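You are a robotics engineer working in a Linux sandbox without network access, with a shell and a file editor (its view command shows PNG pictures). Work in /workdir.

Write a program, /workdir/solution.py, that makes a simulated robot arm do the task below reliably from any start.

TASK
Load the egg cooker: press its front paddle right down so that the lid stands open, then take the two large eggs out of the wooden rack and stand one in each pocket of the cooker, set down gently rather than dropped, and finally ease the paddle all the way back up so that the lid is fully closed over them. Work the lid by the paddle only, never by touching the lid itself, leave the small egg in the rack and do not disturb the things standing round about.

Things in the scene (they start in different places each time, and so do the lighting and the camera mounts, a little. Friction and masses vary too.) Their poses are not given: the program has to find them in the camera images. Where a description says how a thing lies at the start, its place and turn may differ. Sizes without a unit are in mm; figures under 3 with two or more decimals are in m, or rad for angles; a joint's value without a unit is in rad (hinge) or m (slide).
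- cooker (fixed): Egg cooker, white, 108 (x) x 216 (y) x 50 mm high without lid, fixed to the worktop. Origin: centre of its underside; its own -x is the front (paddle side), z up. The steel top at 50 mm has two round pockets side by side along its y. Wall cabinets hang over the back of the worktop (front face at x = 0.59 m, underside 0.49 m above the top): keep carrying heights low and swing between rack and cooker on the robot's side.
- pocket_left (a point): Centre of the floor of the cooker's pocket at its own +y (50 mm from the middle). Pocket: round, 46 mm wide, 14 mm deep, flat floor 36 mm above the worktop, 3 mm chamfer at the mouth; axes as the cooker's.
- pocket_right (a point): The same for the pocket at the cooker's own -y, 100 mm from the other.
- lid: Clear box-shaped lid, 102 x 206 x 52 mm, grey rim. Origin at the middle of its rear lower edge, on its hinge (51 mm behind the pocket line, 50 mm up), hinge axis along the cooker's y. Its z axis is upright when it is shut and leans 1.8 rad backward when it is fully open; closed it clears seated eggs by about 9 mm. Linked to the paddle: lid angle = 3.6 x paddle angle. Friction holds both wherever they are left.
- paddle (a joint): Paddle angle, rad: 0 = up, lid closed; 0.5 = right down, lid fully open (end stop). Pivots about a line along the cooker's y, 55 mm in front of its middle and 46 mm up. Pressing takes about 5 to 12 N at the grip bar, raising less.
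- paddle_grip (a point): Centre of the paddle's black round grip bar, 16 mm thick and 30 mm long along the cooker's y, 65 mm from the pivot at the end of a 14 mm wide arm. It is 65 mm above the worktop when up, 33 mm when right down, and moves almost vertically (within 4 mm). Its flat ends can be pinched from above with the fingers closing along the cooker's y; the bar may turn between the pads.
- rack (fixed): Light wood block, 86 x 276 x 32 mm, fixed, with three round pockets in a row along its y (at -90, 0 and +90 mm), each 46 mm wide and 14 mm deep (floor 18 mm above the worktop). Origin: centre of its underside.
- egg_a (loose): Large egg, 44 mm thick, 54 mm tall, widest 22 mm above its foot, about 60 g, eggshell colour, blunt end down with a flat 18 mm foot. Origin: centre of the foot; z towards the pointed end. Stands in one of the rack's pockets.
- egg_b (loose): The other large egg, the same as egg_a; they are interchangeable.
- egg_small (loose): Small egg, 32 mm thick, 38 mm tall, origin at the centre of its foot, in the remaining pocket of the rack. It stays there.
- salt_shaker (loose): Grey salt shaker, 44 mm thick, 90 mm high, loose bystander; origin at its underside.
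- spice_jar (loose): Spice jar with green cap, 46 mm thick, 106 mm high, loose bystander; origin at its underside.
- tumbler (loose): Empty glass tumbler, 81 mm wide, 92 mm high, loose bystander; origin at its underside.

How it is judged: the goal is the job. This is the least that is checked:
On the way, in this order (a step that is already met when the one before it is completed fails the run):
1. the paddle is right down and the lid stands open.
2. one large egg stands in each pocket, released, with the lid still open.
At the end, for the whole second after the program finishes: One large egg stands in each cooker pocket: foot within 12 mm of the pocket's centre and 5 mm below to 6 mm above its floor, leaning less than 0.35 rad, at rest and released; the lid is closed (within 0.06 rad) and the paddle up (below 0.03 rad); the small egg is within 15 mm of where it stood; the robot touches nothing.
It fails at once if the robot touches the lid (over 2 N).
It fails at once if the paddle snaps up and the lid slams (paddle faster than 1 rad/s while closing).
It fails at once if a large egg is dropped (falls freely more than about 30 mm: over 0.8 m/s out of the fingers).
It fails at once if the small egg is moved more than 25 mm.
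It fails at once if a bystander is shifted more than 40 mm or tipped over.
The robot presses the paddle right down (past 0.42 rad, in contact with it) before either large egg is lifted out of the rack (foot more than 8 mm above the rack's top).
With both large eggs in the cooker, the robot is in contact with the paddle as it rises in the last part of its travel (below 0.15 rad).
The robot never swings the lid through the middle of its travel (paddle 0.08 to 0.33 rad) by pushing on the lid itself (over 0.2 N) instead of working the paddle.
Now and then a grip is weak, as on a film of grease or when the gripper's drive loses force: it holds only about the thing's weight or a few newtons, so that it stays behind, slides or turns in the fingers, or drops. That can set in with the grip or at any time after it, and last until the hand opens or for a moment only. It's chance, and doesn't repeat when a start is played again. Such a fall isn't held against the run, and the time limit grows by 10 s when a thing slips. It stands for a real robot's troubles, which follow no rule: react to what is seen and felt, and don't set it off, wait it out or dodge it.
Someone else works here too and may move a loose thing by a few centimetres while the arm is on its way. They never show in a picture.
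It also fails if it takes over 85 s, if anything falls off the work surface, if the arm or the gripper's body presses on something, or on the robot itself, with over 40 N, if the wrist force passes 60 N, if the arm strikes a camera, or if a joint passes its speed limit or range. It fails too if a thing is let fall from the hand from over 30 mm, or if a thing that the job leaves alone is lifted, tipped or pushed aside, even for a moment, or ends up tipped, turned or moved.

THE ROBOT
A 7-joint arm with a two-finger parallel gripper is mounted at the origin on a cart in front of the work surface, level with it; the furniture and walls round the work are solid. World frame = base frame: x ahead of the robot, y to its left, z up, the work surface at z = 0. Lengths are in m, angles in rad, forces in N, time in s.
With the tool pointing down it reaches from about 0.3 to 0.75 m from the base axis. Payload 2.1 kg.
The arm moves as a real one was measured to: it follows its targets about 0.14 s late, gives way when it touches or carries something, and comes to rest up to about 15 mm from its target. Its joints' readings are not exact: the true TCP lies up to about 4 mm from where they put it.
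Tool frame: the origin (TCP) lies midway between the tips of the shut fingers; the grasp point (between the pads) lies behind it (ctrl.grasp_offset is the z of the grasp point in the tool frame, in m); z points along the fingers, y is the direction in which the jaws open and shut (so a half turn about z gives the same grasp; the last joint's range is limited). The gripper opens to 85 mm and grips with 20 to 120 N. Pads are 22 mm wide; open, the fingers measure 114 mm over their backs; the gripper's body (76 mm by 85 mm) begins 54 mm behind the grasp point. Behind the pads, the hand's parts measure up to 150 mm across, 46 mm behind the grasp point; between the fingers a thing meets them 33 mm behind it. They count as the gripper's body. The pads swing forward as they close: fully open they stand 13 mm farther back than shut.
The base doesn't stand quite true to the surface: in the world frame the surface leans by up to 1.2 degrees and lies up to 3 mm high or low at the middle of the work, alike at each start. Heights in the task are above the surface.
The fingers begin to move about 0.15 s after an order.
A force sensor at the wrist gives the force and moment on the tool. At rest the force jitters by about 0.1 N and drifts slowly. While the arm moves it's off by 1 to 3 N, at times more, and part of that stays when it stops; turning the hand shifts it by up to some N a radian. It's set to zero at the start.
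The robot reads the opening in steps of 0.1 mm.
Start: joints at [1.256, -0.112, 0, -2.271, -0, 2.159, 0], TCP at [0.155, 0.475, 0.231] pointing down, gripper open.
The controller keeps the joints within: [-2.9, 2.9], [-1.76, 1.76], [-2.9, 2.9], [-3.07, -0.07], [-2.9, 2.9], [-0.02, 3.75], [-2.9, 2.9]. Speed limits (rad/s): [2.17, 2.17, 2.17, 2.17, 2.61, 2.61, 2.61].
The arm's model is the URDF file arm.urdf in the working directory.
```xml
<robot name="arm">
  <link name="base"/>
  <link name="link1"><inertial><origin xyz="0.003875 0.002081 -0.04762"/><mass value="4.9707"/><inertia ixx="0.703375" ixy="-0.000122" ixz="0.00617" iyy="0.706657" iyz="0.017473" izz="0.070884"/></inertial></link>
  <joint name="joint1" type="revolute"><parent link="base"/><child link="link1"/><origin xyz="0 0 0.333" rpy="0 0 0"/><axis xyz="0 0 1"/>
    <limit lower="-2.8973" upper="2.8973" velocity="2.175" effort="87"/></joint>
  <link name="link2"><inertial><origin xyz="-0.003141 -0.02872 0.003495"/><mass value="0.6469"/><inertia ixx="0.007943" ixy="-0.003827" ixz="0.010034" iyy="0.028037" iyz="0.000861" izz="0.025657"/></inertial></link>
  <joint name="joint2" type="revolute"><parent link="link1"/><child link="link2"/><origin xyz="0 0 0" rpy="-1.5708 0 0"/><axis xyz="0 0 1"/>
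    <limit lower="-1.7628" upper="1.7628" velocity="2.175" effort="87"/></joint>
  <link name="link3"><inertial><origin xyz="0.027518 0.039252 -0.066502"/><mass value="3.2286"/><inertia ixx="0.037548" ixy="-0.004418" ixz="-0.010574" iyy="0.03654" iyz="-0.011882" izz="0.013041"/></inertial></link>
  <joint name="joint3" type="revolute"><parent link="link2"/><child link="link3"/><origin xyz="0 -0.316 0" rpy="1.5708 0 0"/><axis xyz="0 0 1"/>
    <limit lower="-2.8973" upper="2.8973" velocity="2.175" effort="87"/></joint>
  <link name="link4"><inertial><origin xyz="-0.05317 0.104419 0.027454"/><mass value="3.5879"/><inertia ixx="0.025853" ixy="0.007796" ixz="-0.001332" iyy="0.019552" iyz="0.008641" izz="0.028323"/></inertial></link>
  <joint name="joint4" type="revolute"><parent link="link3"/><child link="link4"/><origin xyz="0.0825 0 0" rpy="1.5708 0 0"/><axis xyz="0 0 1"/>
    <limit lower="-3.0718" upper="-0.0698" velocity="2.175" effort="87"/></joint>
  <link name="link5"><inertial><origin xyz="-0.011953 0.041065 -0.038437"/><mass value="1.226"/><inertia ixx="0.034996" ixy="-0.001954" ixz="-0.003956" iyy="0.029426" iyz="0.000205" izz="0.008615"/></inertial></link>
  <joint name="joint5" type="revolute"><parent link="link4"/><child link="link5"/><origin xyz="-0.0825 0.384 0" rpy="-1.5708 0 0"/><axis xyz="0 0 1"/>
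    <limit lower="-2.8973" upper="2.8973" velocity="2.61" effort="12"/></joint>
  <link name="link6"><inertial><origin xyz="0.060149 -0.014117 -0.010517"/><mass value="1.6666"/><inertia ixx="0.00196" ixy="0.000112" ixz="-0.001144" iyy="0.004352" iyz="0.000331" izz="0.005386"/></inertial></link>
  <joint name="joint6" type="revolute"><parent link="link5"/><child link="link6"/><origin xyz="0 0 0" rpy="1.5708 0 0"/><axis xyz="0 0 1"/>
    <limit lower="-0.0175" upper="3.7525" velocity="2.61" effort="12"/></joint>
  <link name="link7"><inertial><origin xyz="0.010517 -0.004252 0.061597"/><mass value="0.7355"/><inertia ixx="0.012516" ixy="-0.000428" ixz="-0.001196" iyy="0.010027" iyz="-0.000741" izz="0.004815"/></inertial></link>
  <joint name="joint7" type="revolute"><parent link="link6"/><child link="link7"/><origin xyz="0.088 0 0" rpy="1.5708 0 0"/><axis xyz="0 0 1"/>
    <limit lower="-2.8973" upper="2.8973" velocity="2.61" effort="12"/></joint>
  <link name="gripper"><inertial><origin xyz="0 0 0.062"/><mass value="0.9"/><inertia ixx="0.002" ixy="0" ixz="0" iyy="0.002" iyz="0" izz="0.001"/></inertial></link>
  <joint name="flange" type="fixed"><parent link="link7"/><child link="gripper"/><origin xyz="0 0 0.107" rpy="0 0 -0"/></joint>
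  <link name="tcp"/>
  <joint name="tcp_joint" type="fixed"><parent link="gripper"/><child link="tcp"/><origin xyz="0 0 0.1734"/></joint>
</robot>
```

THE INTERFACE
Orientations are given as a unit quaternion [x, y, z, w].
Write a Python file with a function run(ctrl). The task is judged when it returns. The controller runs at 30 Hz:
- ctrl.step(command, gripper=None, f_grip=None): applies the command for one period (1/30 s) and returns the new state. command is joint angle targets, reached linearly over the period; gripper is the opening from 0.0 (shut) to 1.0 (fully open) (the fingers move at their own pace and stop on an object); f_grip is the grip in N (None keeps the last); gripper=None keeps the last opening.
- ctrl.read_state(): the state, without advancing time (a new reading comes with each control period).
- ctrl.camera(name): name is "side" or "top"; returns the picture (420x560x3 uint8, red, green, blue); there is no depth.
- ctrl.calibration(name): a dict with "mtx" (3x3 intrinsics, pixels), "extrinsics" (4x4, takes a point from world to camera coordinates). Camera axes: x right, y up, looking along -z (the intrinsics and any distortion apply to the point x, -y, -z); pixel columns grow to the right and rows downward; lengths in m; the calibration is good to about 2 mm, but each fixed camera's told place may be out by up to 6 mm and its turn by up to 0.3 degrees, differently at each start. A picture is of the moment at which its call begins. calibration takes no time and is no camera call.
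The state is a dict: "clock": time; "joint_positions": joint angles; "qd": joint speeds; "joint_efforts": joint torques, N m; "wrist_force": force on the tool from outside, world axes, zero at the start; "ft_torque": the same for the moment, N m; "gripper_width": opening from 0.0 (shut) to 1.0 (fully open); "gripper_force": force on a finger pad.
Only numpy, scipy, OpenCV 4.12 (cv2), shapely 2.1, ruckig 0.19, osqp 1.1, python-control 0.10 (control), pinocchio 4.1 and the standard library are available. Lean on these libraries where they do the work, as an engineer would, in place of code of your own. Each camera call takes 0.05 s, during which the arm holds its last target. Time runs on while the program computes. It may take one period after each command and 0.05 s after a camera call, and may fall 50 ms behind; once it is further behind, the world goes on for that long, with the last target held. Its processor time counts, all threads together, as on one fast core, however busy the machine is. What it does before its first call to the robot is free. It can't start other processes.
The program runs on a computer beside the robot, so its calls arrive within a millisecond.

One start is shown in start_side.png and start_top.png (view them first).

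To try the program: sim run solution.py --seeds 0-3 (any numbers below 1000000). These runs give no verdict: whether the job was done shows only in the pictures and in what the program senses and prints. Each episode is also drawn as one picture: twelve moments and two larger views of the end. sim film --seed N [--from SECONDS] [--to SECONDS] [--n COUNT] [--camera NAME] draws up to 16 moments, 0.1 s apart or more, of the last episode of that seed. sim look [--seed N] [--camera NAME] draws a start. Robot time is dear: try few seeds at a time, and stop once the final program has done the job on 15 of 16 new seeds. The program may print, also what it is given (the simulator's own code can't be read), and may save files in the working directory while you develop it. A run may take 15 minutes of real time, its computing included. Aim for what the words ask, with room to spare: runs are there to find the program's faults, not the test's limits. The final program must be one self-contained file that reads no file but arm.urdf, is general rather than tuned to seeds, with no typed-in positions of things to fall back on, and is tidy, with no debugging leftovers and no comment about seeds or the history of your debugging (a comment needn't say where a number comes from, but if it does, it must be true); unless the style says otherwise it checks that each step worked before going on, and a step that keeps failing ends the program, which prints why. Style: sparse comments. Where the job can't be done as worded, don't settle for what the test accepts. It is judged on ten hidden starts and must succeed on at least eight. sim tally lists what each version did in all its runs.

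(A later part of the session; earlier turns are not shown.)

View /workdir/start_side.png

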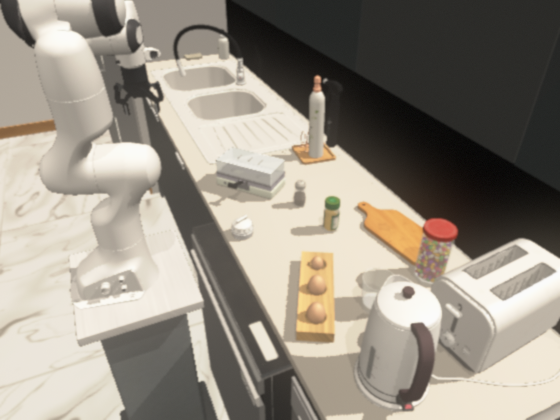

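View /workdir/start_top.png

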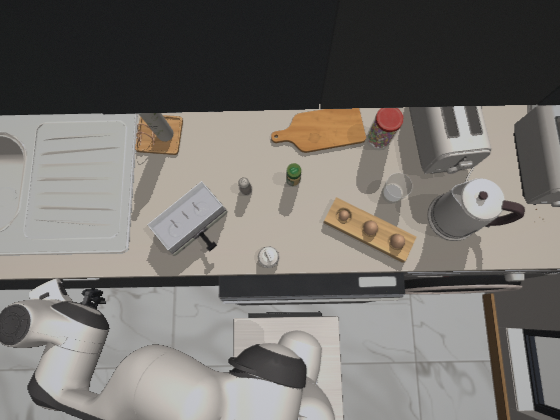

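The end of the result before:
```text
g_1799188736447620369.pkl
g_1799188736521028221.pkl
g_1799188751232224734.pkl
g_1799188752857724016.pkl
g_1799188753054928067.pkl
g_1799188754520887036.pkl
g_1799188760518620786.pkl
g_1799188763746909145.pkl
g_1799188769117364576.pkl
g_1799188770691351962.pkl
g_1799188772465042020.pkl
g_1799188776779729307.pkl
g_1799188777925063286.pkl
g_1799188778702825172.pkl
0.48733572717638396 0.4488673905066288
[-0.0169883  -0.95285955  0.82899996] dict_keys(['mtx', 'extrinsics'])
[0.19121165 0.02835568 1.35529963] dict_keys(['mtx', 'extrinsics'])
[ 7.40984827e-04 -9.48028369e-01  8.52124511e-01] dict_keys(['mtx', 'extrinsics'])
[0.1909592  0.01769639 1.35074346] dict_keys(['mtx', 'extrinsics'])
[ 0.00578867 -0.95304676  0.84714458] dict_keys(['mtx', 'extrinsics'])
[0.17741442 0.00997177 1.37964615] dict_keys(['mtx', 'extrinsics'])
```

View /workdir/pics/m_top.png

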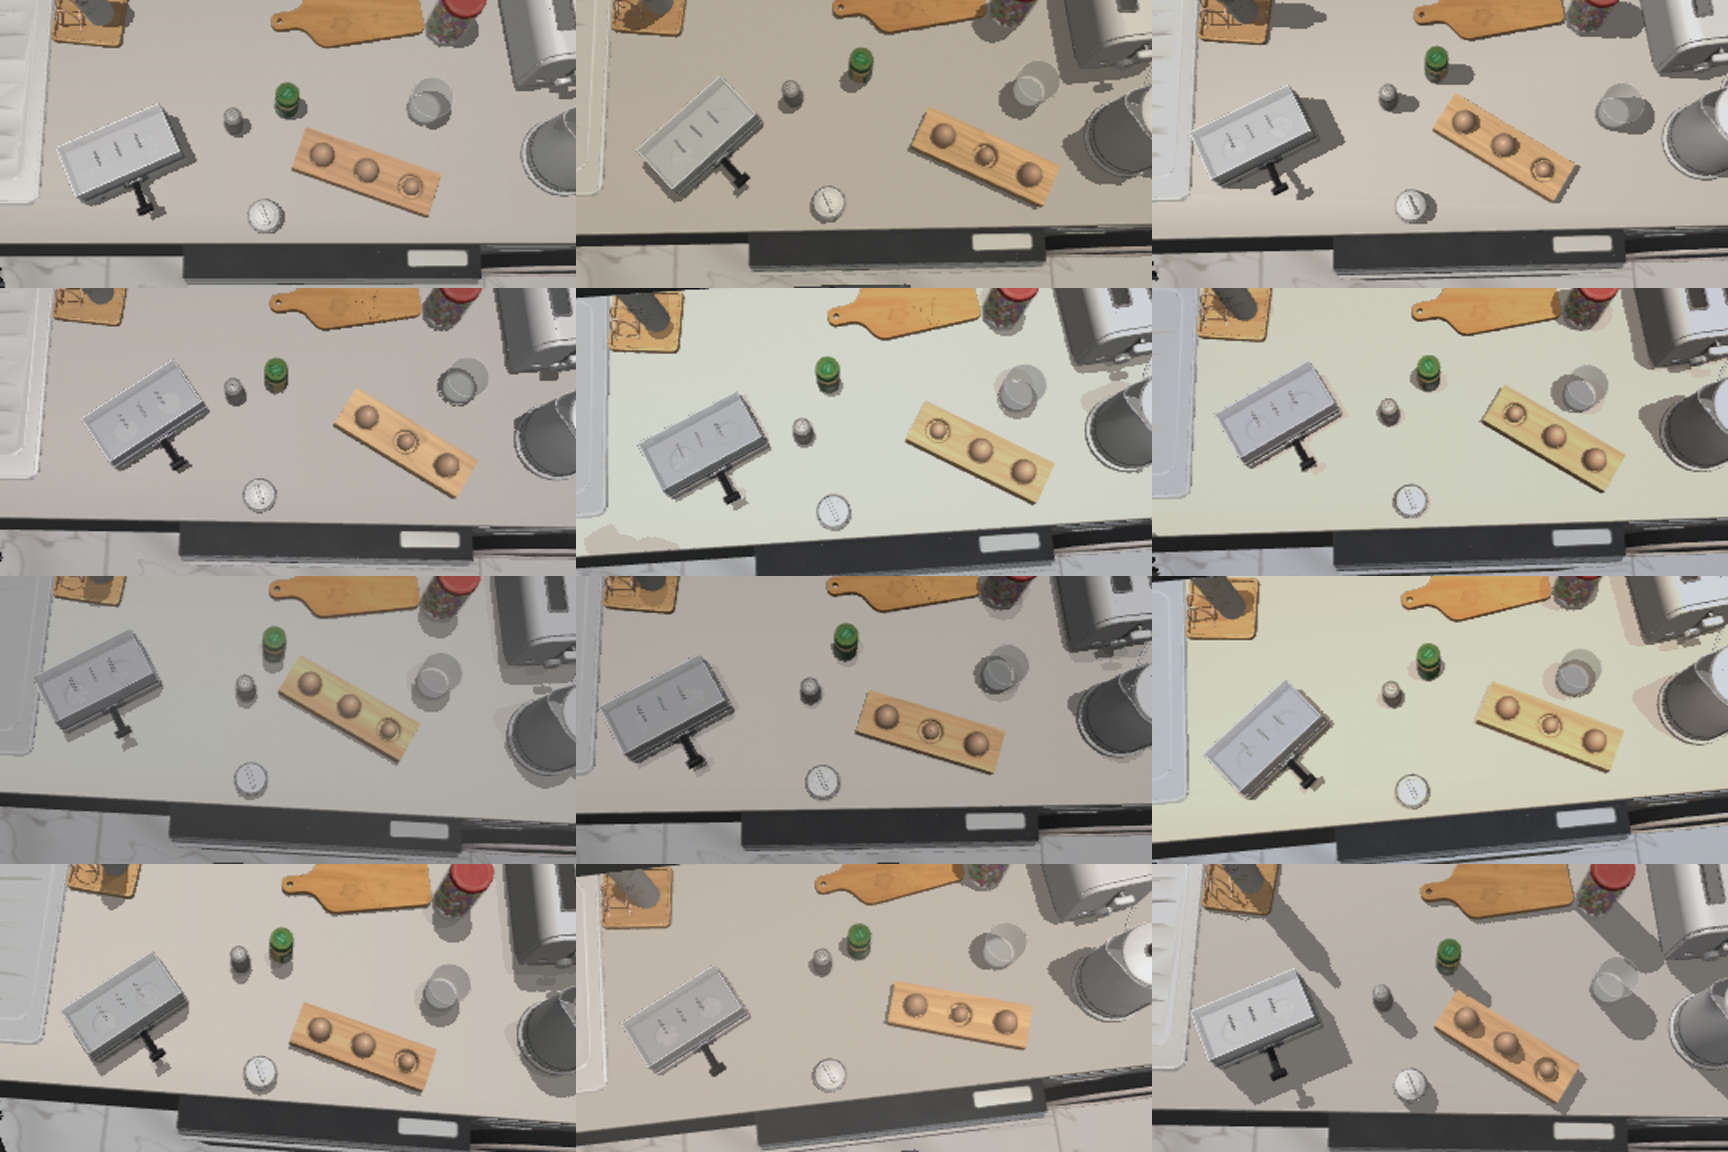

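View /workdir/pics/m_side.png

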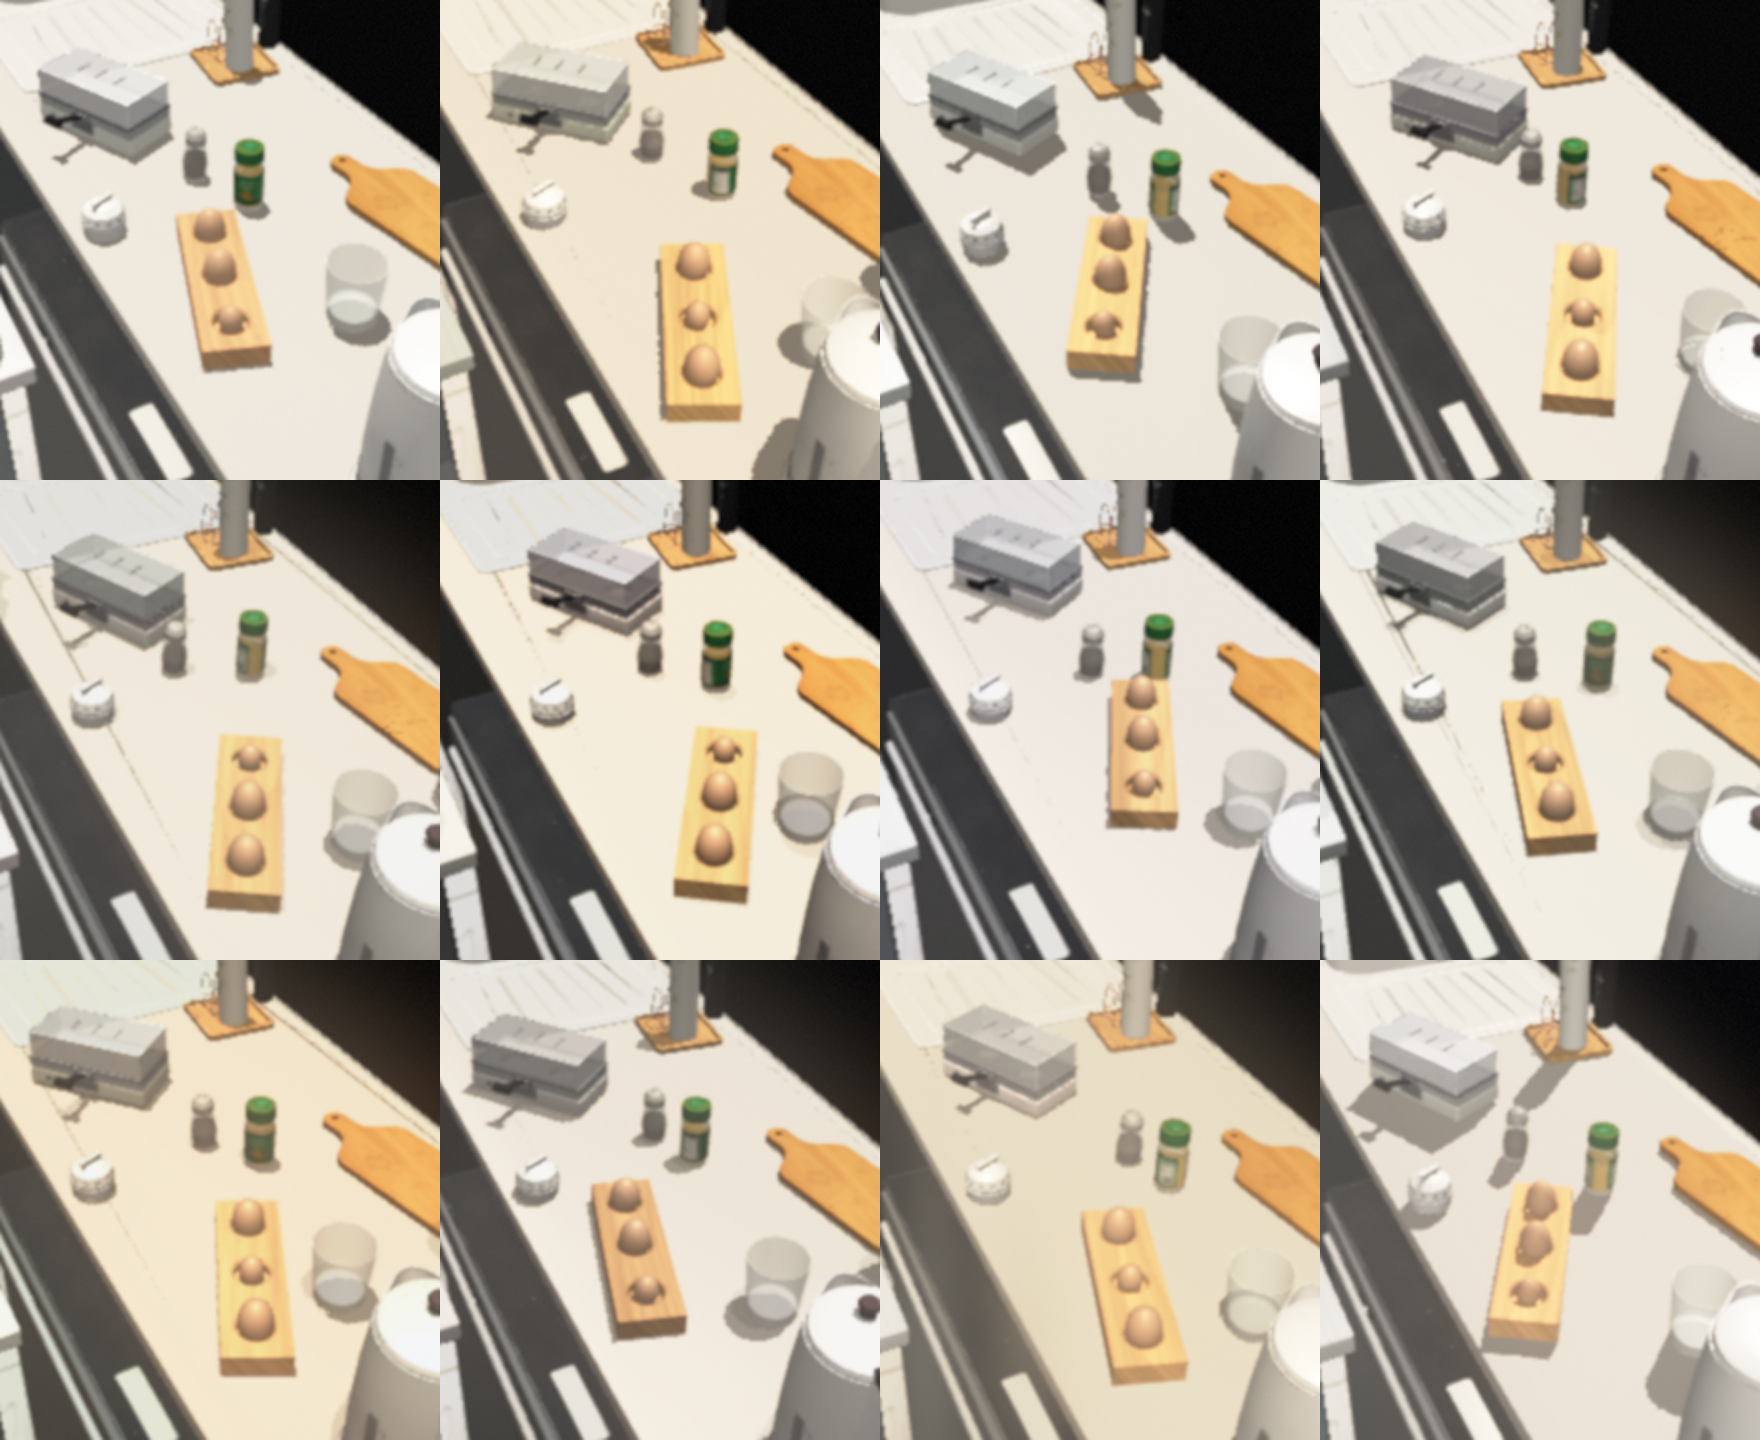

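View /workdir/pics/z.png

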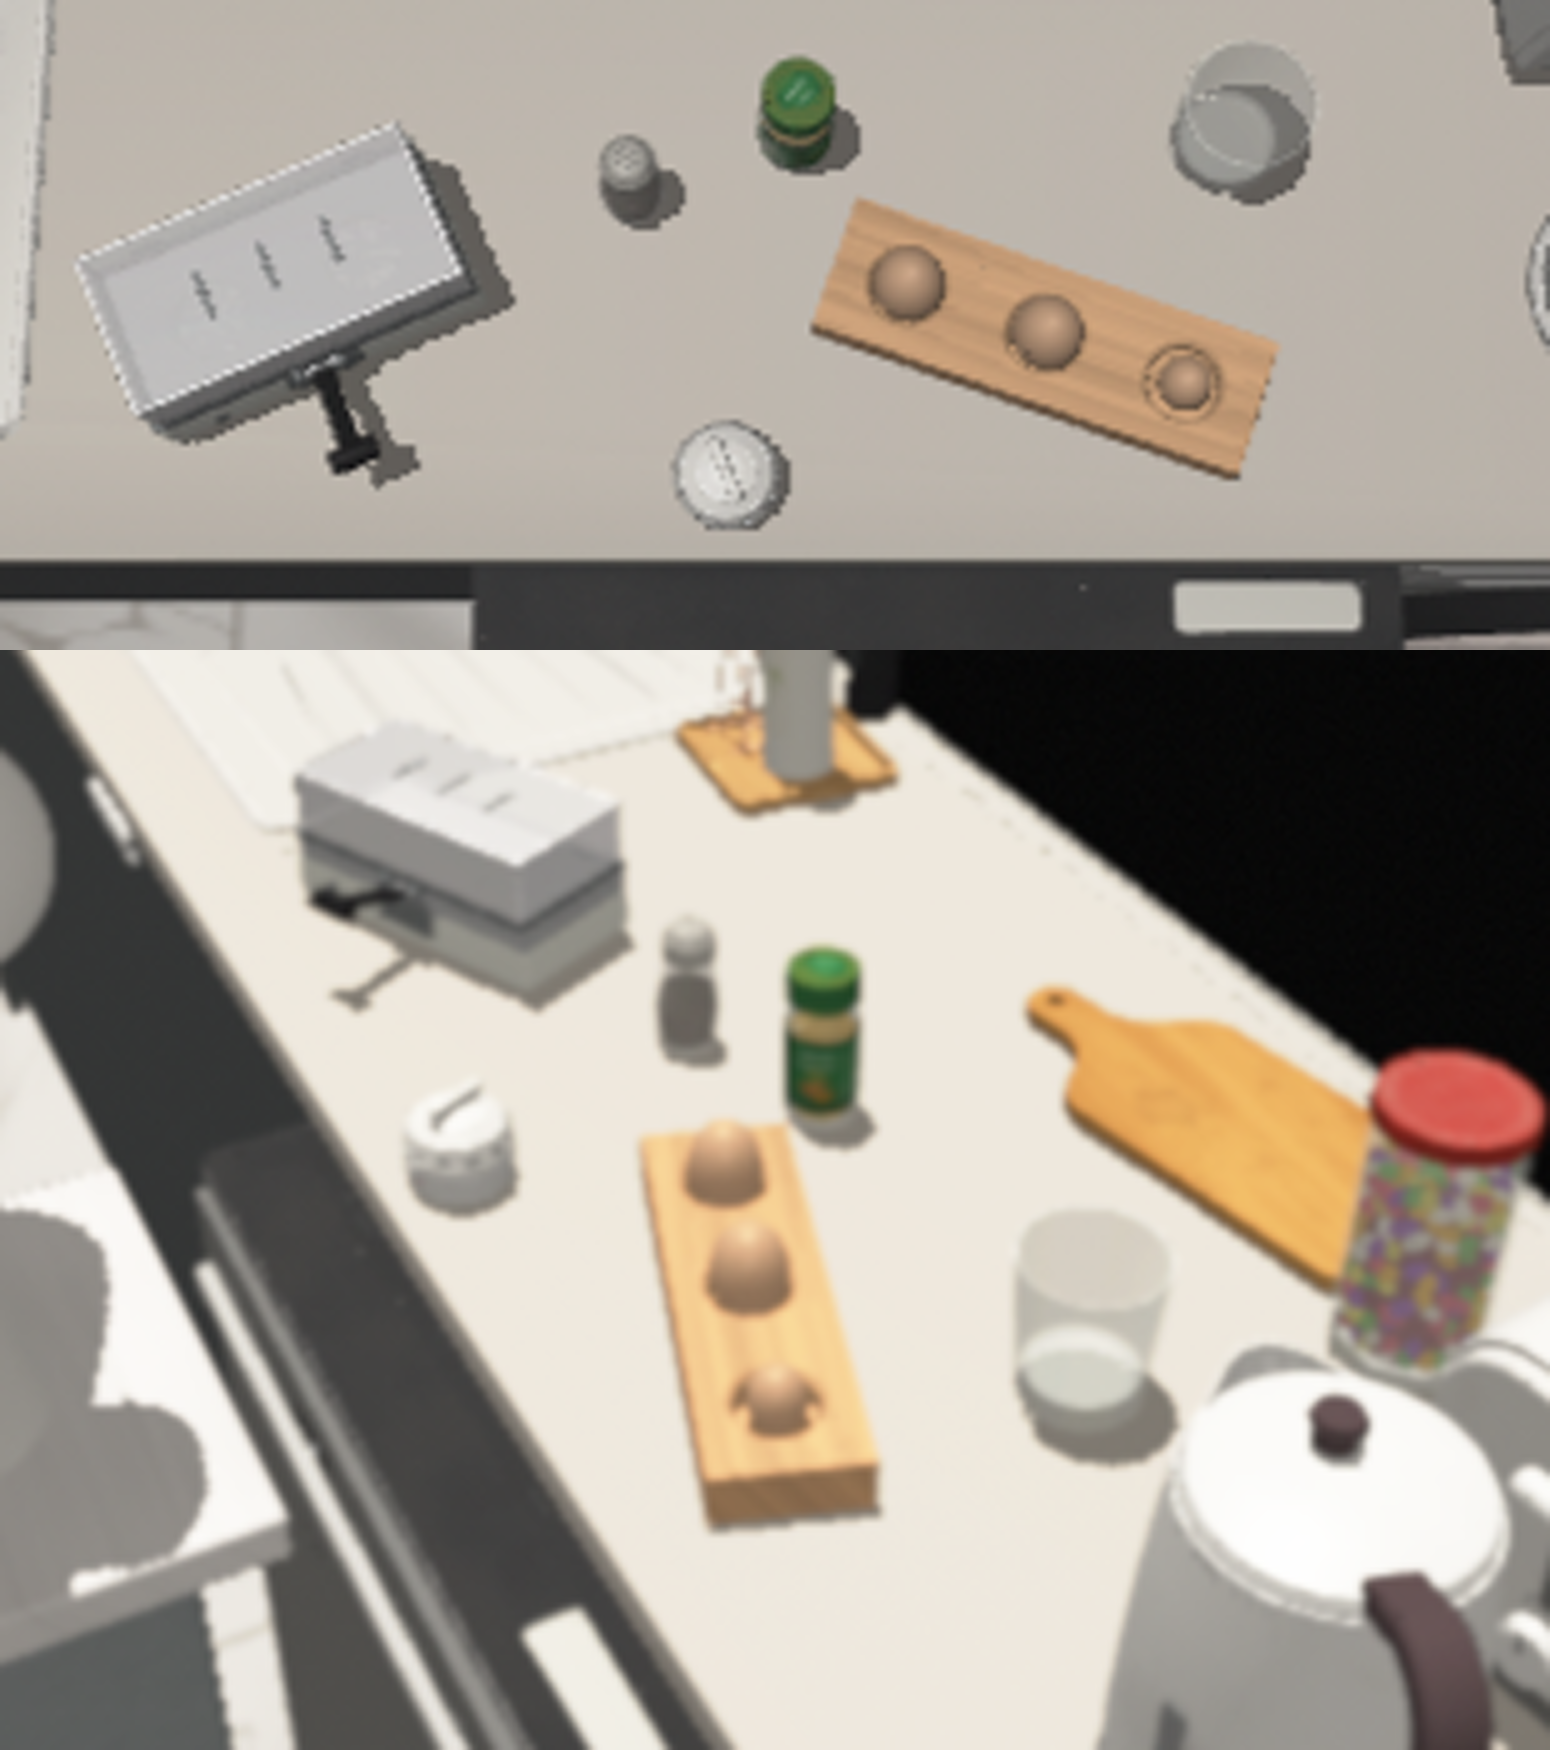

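```bash
cd /workdir; cat > vis.py <<'E'
import cv2
import numpy as np
from scipy.ndimage import map_coordinates
from scipy.optimize import minimize

cv2.setNumThreads(1)
UP = np.array([0.0, 0.0, 1.0])
RACK_SIZE = (0.086, 0.276, 0.032)
LID_SIZE = (0.102, 0.206)
LID_TOP = 0.102
PADDLE_DOWN = 0.5
SEARCH_X, SEARCH_Y = (0.28, 0.66), (-0.55, 0.55)

def rot_z(a):
    c, s = np.cos(a), np.sin(a)
    return np.array([[c, -s, 0], [s, c, 0], [0, 0, 1]])

def place(pose, points):
    return np.asarray(points) @ rot_z(pose[2]).T + [pose[0], pose[1], 0]

def bar_centre(angle):
    a = np.arcsin(19 / 65) - angle
    return np.array([-0.055 - 0.065 * np.cos(a), 0, 0.046 + 0.065 * np.sin(a)])

def grid(xs, ys, z):
    x, y = np.meshgrid(xs, ys, indexing="ij")
    return np.stack([x, y, np.full_like(x, z)], -1)

class View:
    def __init__(self, image, calibration):
        self.rgb = image.astype(np.float32)
        extrinsics = np.asarray(calibration["extrinsics"])
        self.P = np.asarray(calibration["mtx"]) @ np.diag([1, -1, -1]) @ extrinsics[:3]
        self.eye = np.linalg.inv(extrinsics)[:3, 3]
        self.grey = self.rgb.mean(2)
        self.log = np.log(self.grey + 20)
        self.warm = (self.rgb[..., 0] - self.rgb[..., 2]) / (self.rgb[..., 0] + self.rgb[..., 2] + 20)

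    def project(self, points):
        h = np.asarray(points) @ self.P[:, :3].T + self.P[:, 3]
        return h[..., :2] / h[..., 2:]

    def sample(self, image, points):
        uv = self.project(points)
        return map_coordinates(image, [uv[..., 1], uv[..., 0]], order=1, mode="nearest")

    def rect(self, points, image=None):
        uv = self.project(points).astype(np.float32)
        return cv2.remap(self.rgb if image is None else image, uv[...,0], uv[...,1], cv2.INTER_CUBIC)

def rectangle(size, z, step):
    """Points round a level rectangle and their outward normals, as one array per side."""
    sides = []
    for axis in (0, 1):
        along = np.linspace(-1, 1, int(size[1 - axis] / step) + 1) * (size[1 - axis] / 2 - 0.008)
        for sign in (-1, 1):
            normal = np.eye(3)[axis] * sign
            sides.append((normal * size[axis] / 2 + np.outer(along, np.eye(3)[1 - axis]) + z * UP, normal))
    return sides

def at_poses(poses, points):
    poses = np.atleast_2d(poses)
    c, s = np.cos(poses[:, 2:]), np.sin(poses[:, 2:])
    x, y, z = np.asarray(points).reshape(-1, 3).T
    return np.stack([poses[:, :1] + c * x - s * y, poses[:, 1:2] + s * x + c * y, z + 0 * c], -1)

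def step_across(view, image, poses, points, normal, gap):
    return (view.sample(image, at_poses(poses, points - gap * normal))
            - view.sample(image, at_poses(poses, points + gap * normal)))

def refine(score, pose, spans=(0.012, 0.012, 0.08), rounds=6):
    offsets = np.stack(np.meshgrid(*[np.linspace(-s, s, 5 if s else 1) for s in spans]), -1).reshape(-1, 3)
    for i in range(rounds):
        trials = pose + offsets * 0.5 ** i
        values = score(trials)
        pose = trials[values.argmax()]
    return pose, values.max()

def blobs(mask, plane):
    count, labels = cv2.connectedComponents(mask.astype(np.uint8))
    return [plane[labels == i][:, :2] for i in range(1, count)]

def work_plane(z, step=0.003):
    return grid(np.arange(0.2, 0.75, step), np.arange(-0.65, 0.65, step), z)

def rack_score(view, poses, near):
    total = 0
    for points, normal in rectangle(RACK_SIZE, RACK_SIZE[2], 0.006):
        if (view.eye - place(near, points[0])) @ (rot_z(near[2]) @ normal) > 0:
            step = step_across(view, view.wood, poses, points, normal, 0.002)
        else:
            step = step_across(view, view.wood, poses, points, normal, 0.002)
        total = total + step.mean(1) / 4
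    return total

def find_rack(view):
    view.wood = (view.rgb[..., 0] - view.rgb[..., 2]) / 100
    plane = work_plane(RACK_SIZE[2])
    warm = view.sample(view.warm, plane)
    mask = cv2.morphologyEx((warm > np.median(warm) + 0.09).astype(np.uint8), cv2.MORPH_CLOSE, np.ones((3, 3)))
    outlines, _ = cv2.findContours(mask, cv2.RETR_EXTERNAL, cv2.CHAIN_APPROX_SIMPLE)
    cv2.drawContours(mask, outlines, -1, 1, cv2.FILLED)
    mask = cv2.morphologyEx(mask, cv2.MORPH_OPEN, cv2.getStructuringElement(cv2.MORPH_ELLIPSE, (19, 19)))
    fits = []
    for blob in blobs(mask, plane):
        centre, size, turn = cv2.minAreaRect(blob.astype(np.float32))
        yaw = np.radians(turn) + (np.pi / 2 if size[0] > size[1] else 0)
        fits.append((np.abs(np.sort(size) - RACK_SIZE[:2]).max(), *centre, (yaw + np.pi / 2) % np.pi - np.pi / 2))
    print(np.round(sorted(f[0] for f in fits),3),end=' ')
    near = np.array(min(fits)[1:])
    return refine(lambda p: rack_score(view, p, near), near, (0.006, 0.006, 0.04))

def paddle_outline(angle):
    bar = bar_centre(angle)
    pivot = np.array([-0.055, 0, 0.046])
    x, y = np.eye(3)[:2]
    edge = [(bar - 0.008 * x + t * y, -x) for t in np.linspace(-0.012, 0.012, 7)]
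    for s in (-1, 1):
        edge += [(bar + 0.008 * x + s * t * y, x) for t in (0.0105, 0.012, 0.0135)]
        edge += [(bar + t * x + s * 0.015 * y, s * y) for t in np.linspace(-0.005, 0.005, 4)]
        edge += [(bar + t * (pivot - bar) + s * 0.007 * y, s * y) for t in np.linspace(0.2, 0.75, 10)]
    return np.array(edge).transpose(1, 0, 2)

def paddle_score(view, poses, angle, gap):
    return np.tanh(step_across(view, view.log, poses, *paddle_outline(angle), gap)).mean(1)

def lid_score(view, poses, gap):
    return sum(np.tanh(4 * np.abs(step_across(view, view.log, poses, p, n, gap).mean(1))) / 4
               for p, n in rectangle(LID_SIZE, LID_TOP, 0.003 + gap))

def find_cooker(view):
    plane = work_plane(bar_centre(0)[2])
    log = view.sample(view.log, plane)
    thin = cv2.morphologyEx(log, cv2.MORPH_BLACKHAT, cv2.getStructuringElement(cv2.MORPH_ELLIPSE, (15, 15)))
    seeds = plane[::2, ::2][cv2.erode(thin, np.ones((3, 3)))[::2, ::2] > 0.4]
    yaws = np.arange(-1.5, 1.51, 0.1)
    poses = np.vstack([np.c_[(seeds - rot_z(a) @ bar_centre(0))[:, :2], np.full(len(seeds), a)] for a in yaws])
    poses = poses[np.argsort(-paddle_score(view, poses, 0, 0.005))[:200]]
    score = lambda p, gap: 2 * paddle_score(view, p, 0, gap) + lid_score(view, p, gap)
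    pose = poses[score(poses, 0.006).argmax()]
    def about_bar(p):
        p = np.atleast_2d(p)
        return np.c_[at_poses(p, -bar_centre(0))[:, 0, :2], p[:, 2]]
    b = np.r_[place(pose, bar_centre(0))[:2], pose[2]]
    b, v = refine(lambda p: score(about_bar(p), 0.004), b, (0.006, 0.006, 0.1), 3)
    b, v = refine(lambda p: score(about_bar(p), 0.0025), b, (0.002, 0.002, 0.03), 4)
    pose = about_bar(b)[0]
    # yaw from line sharpness
    def sharp(p):
        a = view.sample(view.log, at_poses(p, grid(np.arange(-0.075,0.06,0.001), np.r_[-0.09:-0.03:0.003,0.03:0.09:0.003], LID_TOP))).reshape(len(p),135,-1).mean(2)
        return (np.diff(a,axis=1)**2).sum(1)
    p2,_ = refine(sharp, pose, (0,0,0.04), 5)
    print(len(seeds), 'dyaw %.3f'%(p2[2]-pose[2]), end=' ')
    b[2]=p2[2]
    return about_bar(b)[0], v
E
cat > tv.py <<'E'
import pickle,time
from vis import *
np.set_printoptions(precision=4,suppress=True)
A=[];B=[]
for i in range(14):
    d=pickle.load(open(f'data/s{i}.pkl','rb')); v=View(*d['top']); t=time.time()
    r,s=find_rack(v); c,s2=find_cooker(v); print(i,r,round(s,2),c,round(s2,2),round(time.time()-t,2))
    g=grid(np.arange(.07,-.07,-.0007),np.arange(.16,-.16,-.0007),.032); im=v.rect(place(r,g)).clip(0,255).astype(np.uint8)
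    P=lambda x,y:(int((.16-y)/.0007),int((.07-x)/.0007))
    cv2.rectangle(im,P(.043,.138),P(-.043,-.138),(0,0,255))
    for y in(-.09,0,.09): cv2.circle(im,P(0,y),int(.026/.0007),(0,0,255))
    A.append(im)
    g=grid(np.arange(.07,-.15,-.0007),np.arange(.16,-.16,-.0007),.102); im=v.rect(place(c,g)).clip(0,255).astype(np.uint8)
    cv2.rectangle(im,P(.051,.103),P(-.051,-.103),(255,0,0)); cv2.line(im,P(.06,0),P(-.06,0),(255,0,0))
    for p in place(c,paddle_outline(0)[0]):
        p=v.eye+(p-v.eye)*(.102-v.eye[2])/(p[2]-v.eye[2]); p=rot_z(-c[2])@(p-[c[0],c[1],0]); cv2.circle(im,P(*p[:2]),1,(255,0,0))
    B.append(im)
for n,L in(('a',A),('b',B)):
    L+=[L[0]*0]*2; cv2.imwrite(f'pics/{n}.png',np.vstack([np.hstack(L[i:i+4]) for i in range(0,16,4)])[...,::-1])
E
python tv.py
```

View /workdir/pics/a.png

View /workdir/pics/b.png

```text
[0.006 0.024 0.192] 925 dyaw 0.077 0 [ 0.4207 -0.1467 -0.3514] 0.41 [0.2758 0.6868 1.2981] 0.76 0.28
[0.006 0.012 0.198 0.216] 822 dyaw -0.077 1 [ 0.4115 -0.2462 -0.4586] 0.45 [ 0.313  -0.11    1.1669] 0.58 0.2
[0.006 0.027 0.192] 916 dyaw 0.062 2 [ 0.4501 -0.134  -0.584 ] 0.44 [0.2635 0.6936 1.3769] 0.73 0.22
[0.006 0.006 0.192] 845 dyaw 0.077 3 [ 0.7203 -0.1362  0.0788] 0.16 [0.2667 0.6859 1.3125] 0.75 0.18
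[0.007 0.012 0.195 0.201] 794 dyaw 0.077 4 [ 0.421  -0.2374 -0.5435] 0.39 [ 0.242  -0.5285  1.3369] 0.64 0.18
[0.006 0.012 0.195] 912 dyaw -0.077 5 [ 0.4455 -0.2365 -0.5886] 0.38 [ 0.2598 -0.4683  1.1994] 0.77 0.2
[0.005 0.012 0.192] 693 dyaw 0.077 6 [ 0.4858 -0.1376 -0.4825] 0.31 [0.2471 0.6941 1.4769] 0.58 0.16
[0.006 0.018 0.195] 865 dyaw 0.077 7 [ 0.4283 -0.1599 -0.3102] 0.41 [ 0.6568 -0.4645  1.3775] 0.75 0.2
[0.005 0.007 0.189] 974 dyaw -0.077 8 [ 0.7203 -0.1337  0.0788] 0.17 [ 0.2617 -0.4671  1.1838] 0.84 0.21
[0.005 0.027 0.198] 920 dyaw -0.077 9 [ 0.4049 -0.144  -0.282 ] 0.45 [ 0.249  -0.5811 -1.3494] 0.75 0.21
[0.005 0.006 0.198] 689 dyaw 0.073 10 [ 0.7203 -0.1285  0.0788] 0.12 [0.275  0.6868 1.2394] 0.61 0.19
[0.005 0.015 0.192 0.21 ] 720 dyaw 0.077 11 [ 0.4027 -0.1343 -0.5555] 0.48 [ 0.2581  0.421  -1.2825] 0.81 0.19
[0.005 0.006 0.195] 972 dyaw -0.071 12 [ 0.7203 -0.128   0.0788] 0.16 [ 0.6104 -0.6455 -1.4763] 0.78 0.21
[0.006 0.024 0.192] 607 dyaw 0.077 13 [ 0.4521 -0.194  -0.5994] 0.39 [ 0.667  -0.4375  1.2519] 0.43 0.14
```

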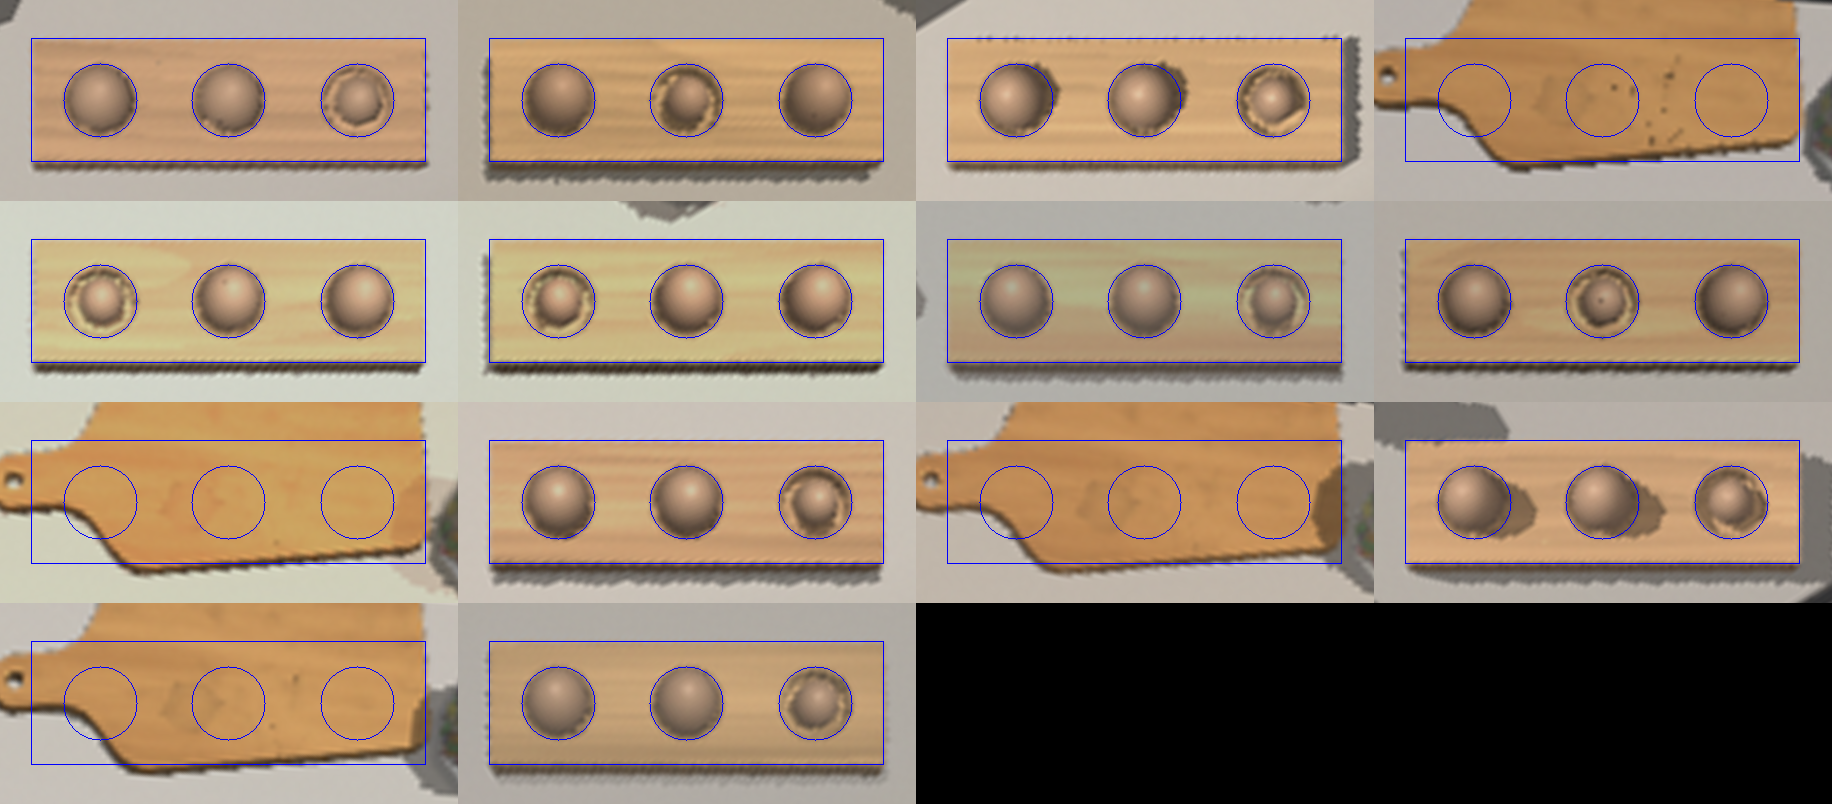

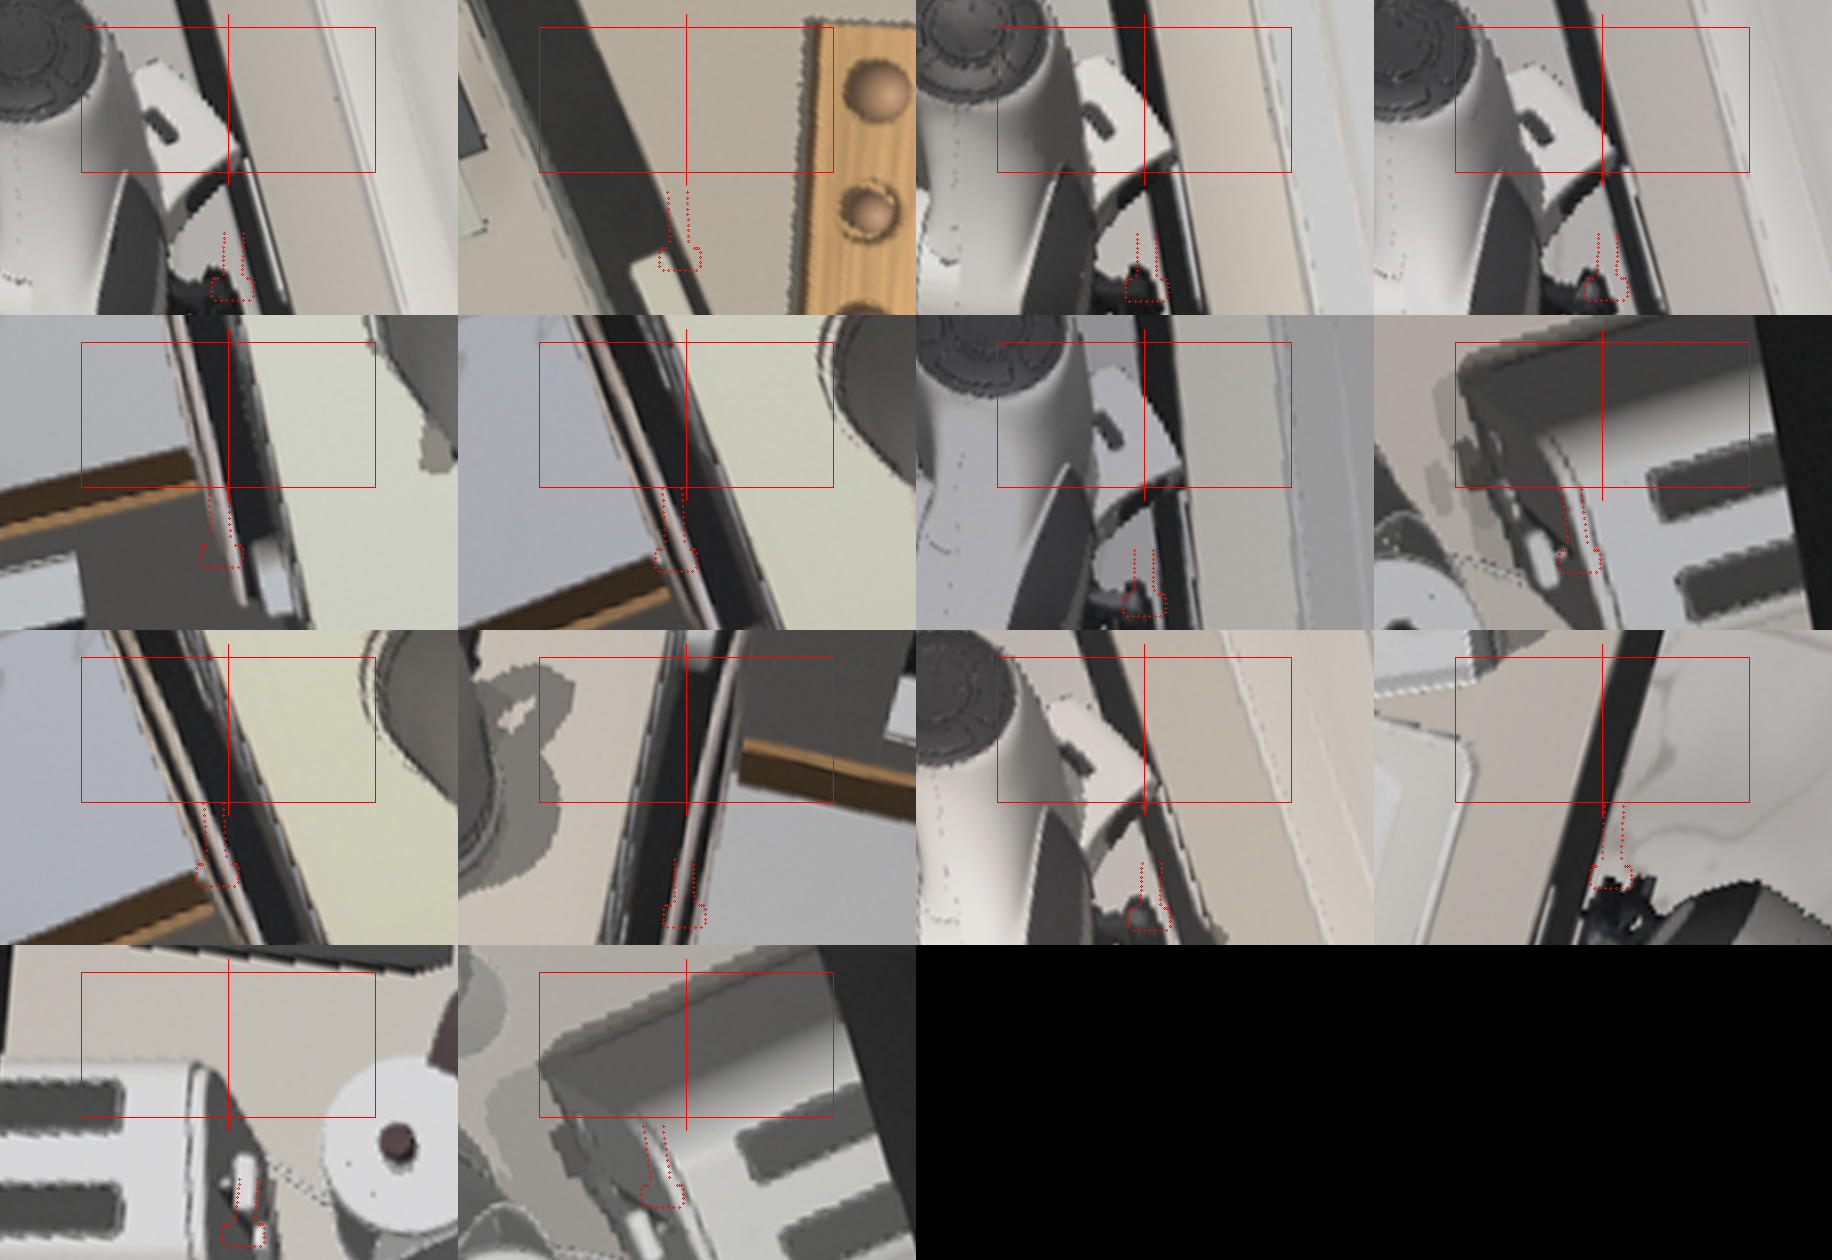

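```bash
cd /workdir; python - <<'E'
s=open('vis.py').read()
s=s.replace("return np.tanh(step_across(view, view.log, poses, *paddle","return -np.tanh(step_across(view, view.log, poses, *paddle")
s=s.replace("""    near = np.array(min(fits)[1:])
    return refine(lambda p: rack_score(view, p, near), near, (0.006, 0.006, 0.04))""","""    return max((refine(lambda p: rack_score(view, p, f[1:]), np.array(f[1:]), (0.006, 0.006, 0.04)) for f in fits if f[0]<.04),key=lambda r:r[1])""")
s=s.replace("np.arange(0.2, 0.75, step)","np.arange(0.2, 0.85, step)")
open('vis.py','w').write(s)
E
python tv.py
```

View /workdir/pics/b.png

```text
[0.006 0.054 0.187 0.189] 910 dyaw -0.005 0 [ 0.4207 -0.1467 -0.3514] 0.41 [0.4507 0.3201 0.42  ] 1.98 0.28
[0.006 0.051 0.186 0.195] 845 dyaw 0.007 1 [ 0.4115 -0.2462 -0.4586] 0.45 [0.4551 0.2973 0.7388] 1.89 0.24
[0.006 0.053 0.186 0.19 ] 938 dyaw 0.023 2 [ 0.4501 -0.134  -0.584 ] 0.44 [0.476  0.3516 0.4494] 2.07 0.19
[0.006 0.047 0.186 0.191] 879 dyaw 0.019 3 [ 0.4409 -0.2399 -0.5412] 0.45 [0.4805 0.268  0.6175] 1.82 0.2
[0.007 0.049 0.189 0.192] 817 dyaw 0.037 4 [ 0.421  -0.2374 -0.5435] 0.39 [0.4668 0.2861 0.4394] 2.08 0.19
[0.006 0.055 0.183 0.192] 959 dyaw 0.034 5 [ 0.4455 -0.2365 -0.5886] 0.38 [0.5058 0.3023 0.5106] 2.06 0.21
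[0.005 0.053 0.189 0.189] 743 dyaw 0.010 6 [ 0.4858 -0.1376 -0.4825] 0.31 [0.5029 0.3583 0.5494] 1.69 0.19
[0.006 0.047 0.189 0.192] 908 dyaw 0.004 7 [ 0.4283 -0.1599 -0.3102] 0.41 [0.4722 0.3401 0.4981] 1.93 0.22
[0.007 0.055 0.186 0.187] 1021 dyaw 0.022 8 [ 0.4337 -0.2338 -0.4749] 0.32 [0.4523 0.3154 0.6844] 1.96 0.22
[0.005 0.056 0.186 0.189] 987 dyaw 0.032 9 [ 0.4049 -0.144  -0.282 ] 0.45 [0.4428 0.3229 0.6794] 1.9 0.22
[0.006 0.049 0.189 0.195] 719 dyaw 0.013 10 [ 0.4202 -0.2158 -0.3106] 0.47 [0.4668 0.3157 0.4656] 1.64 0.18
[0.006 0.054 0.189 0.191] 726 dyaw -0.008 11 [ 0.4026 -0.1343 -0.5557] 0.48 [0.4422 0.3421 0.4275] 1.91 0.19
[0.007 0.052 0.186 0.193] 1006 dyaw 0.011 12 [ 0.4469 -0.211  -0.5641] 0.44 [0.4835 0.3495 0.4738] 2.03 0.24
[0.006 0.049 0.186 0.189] 641 dyaw 0.011 13 [ 0.4521 -0.194  -0.5994] 0.39 [0.5129 0.299  0.5056] 1.52 0.17
```

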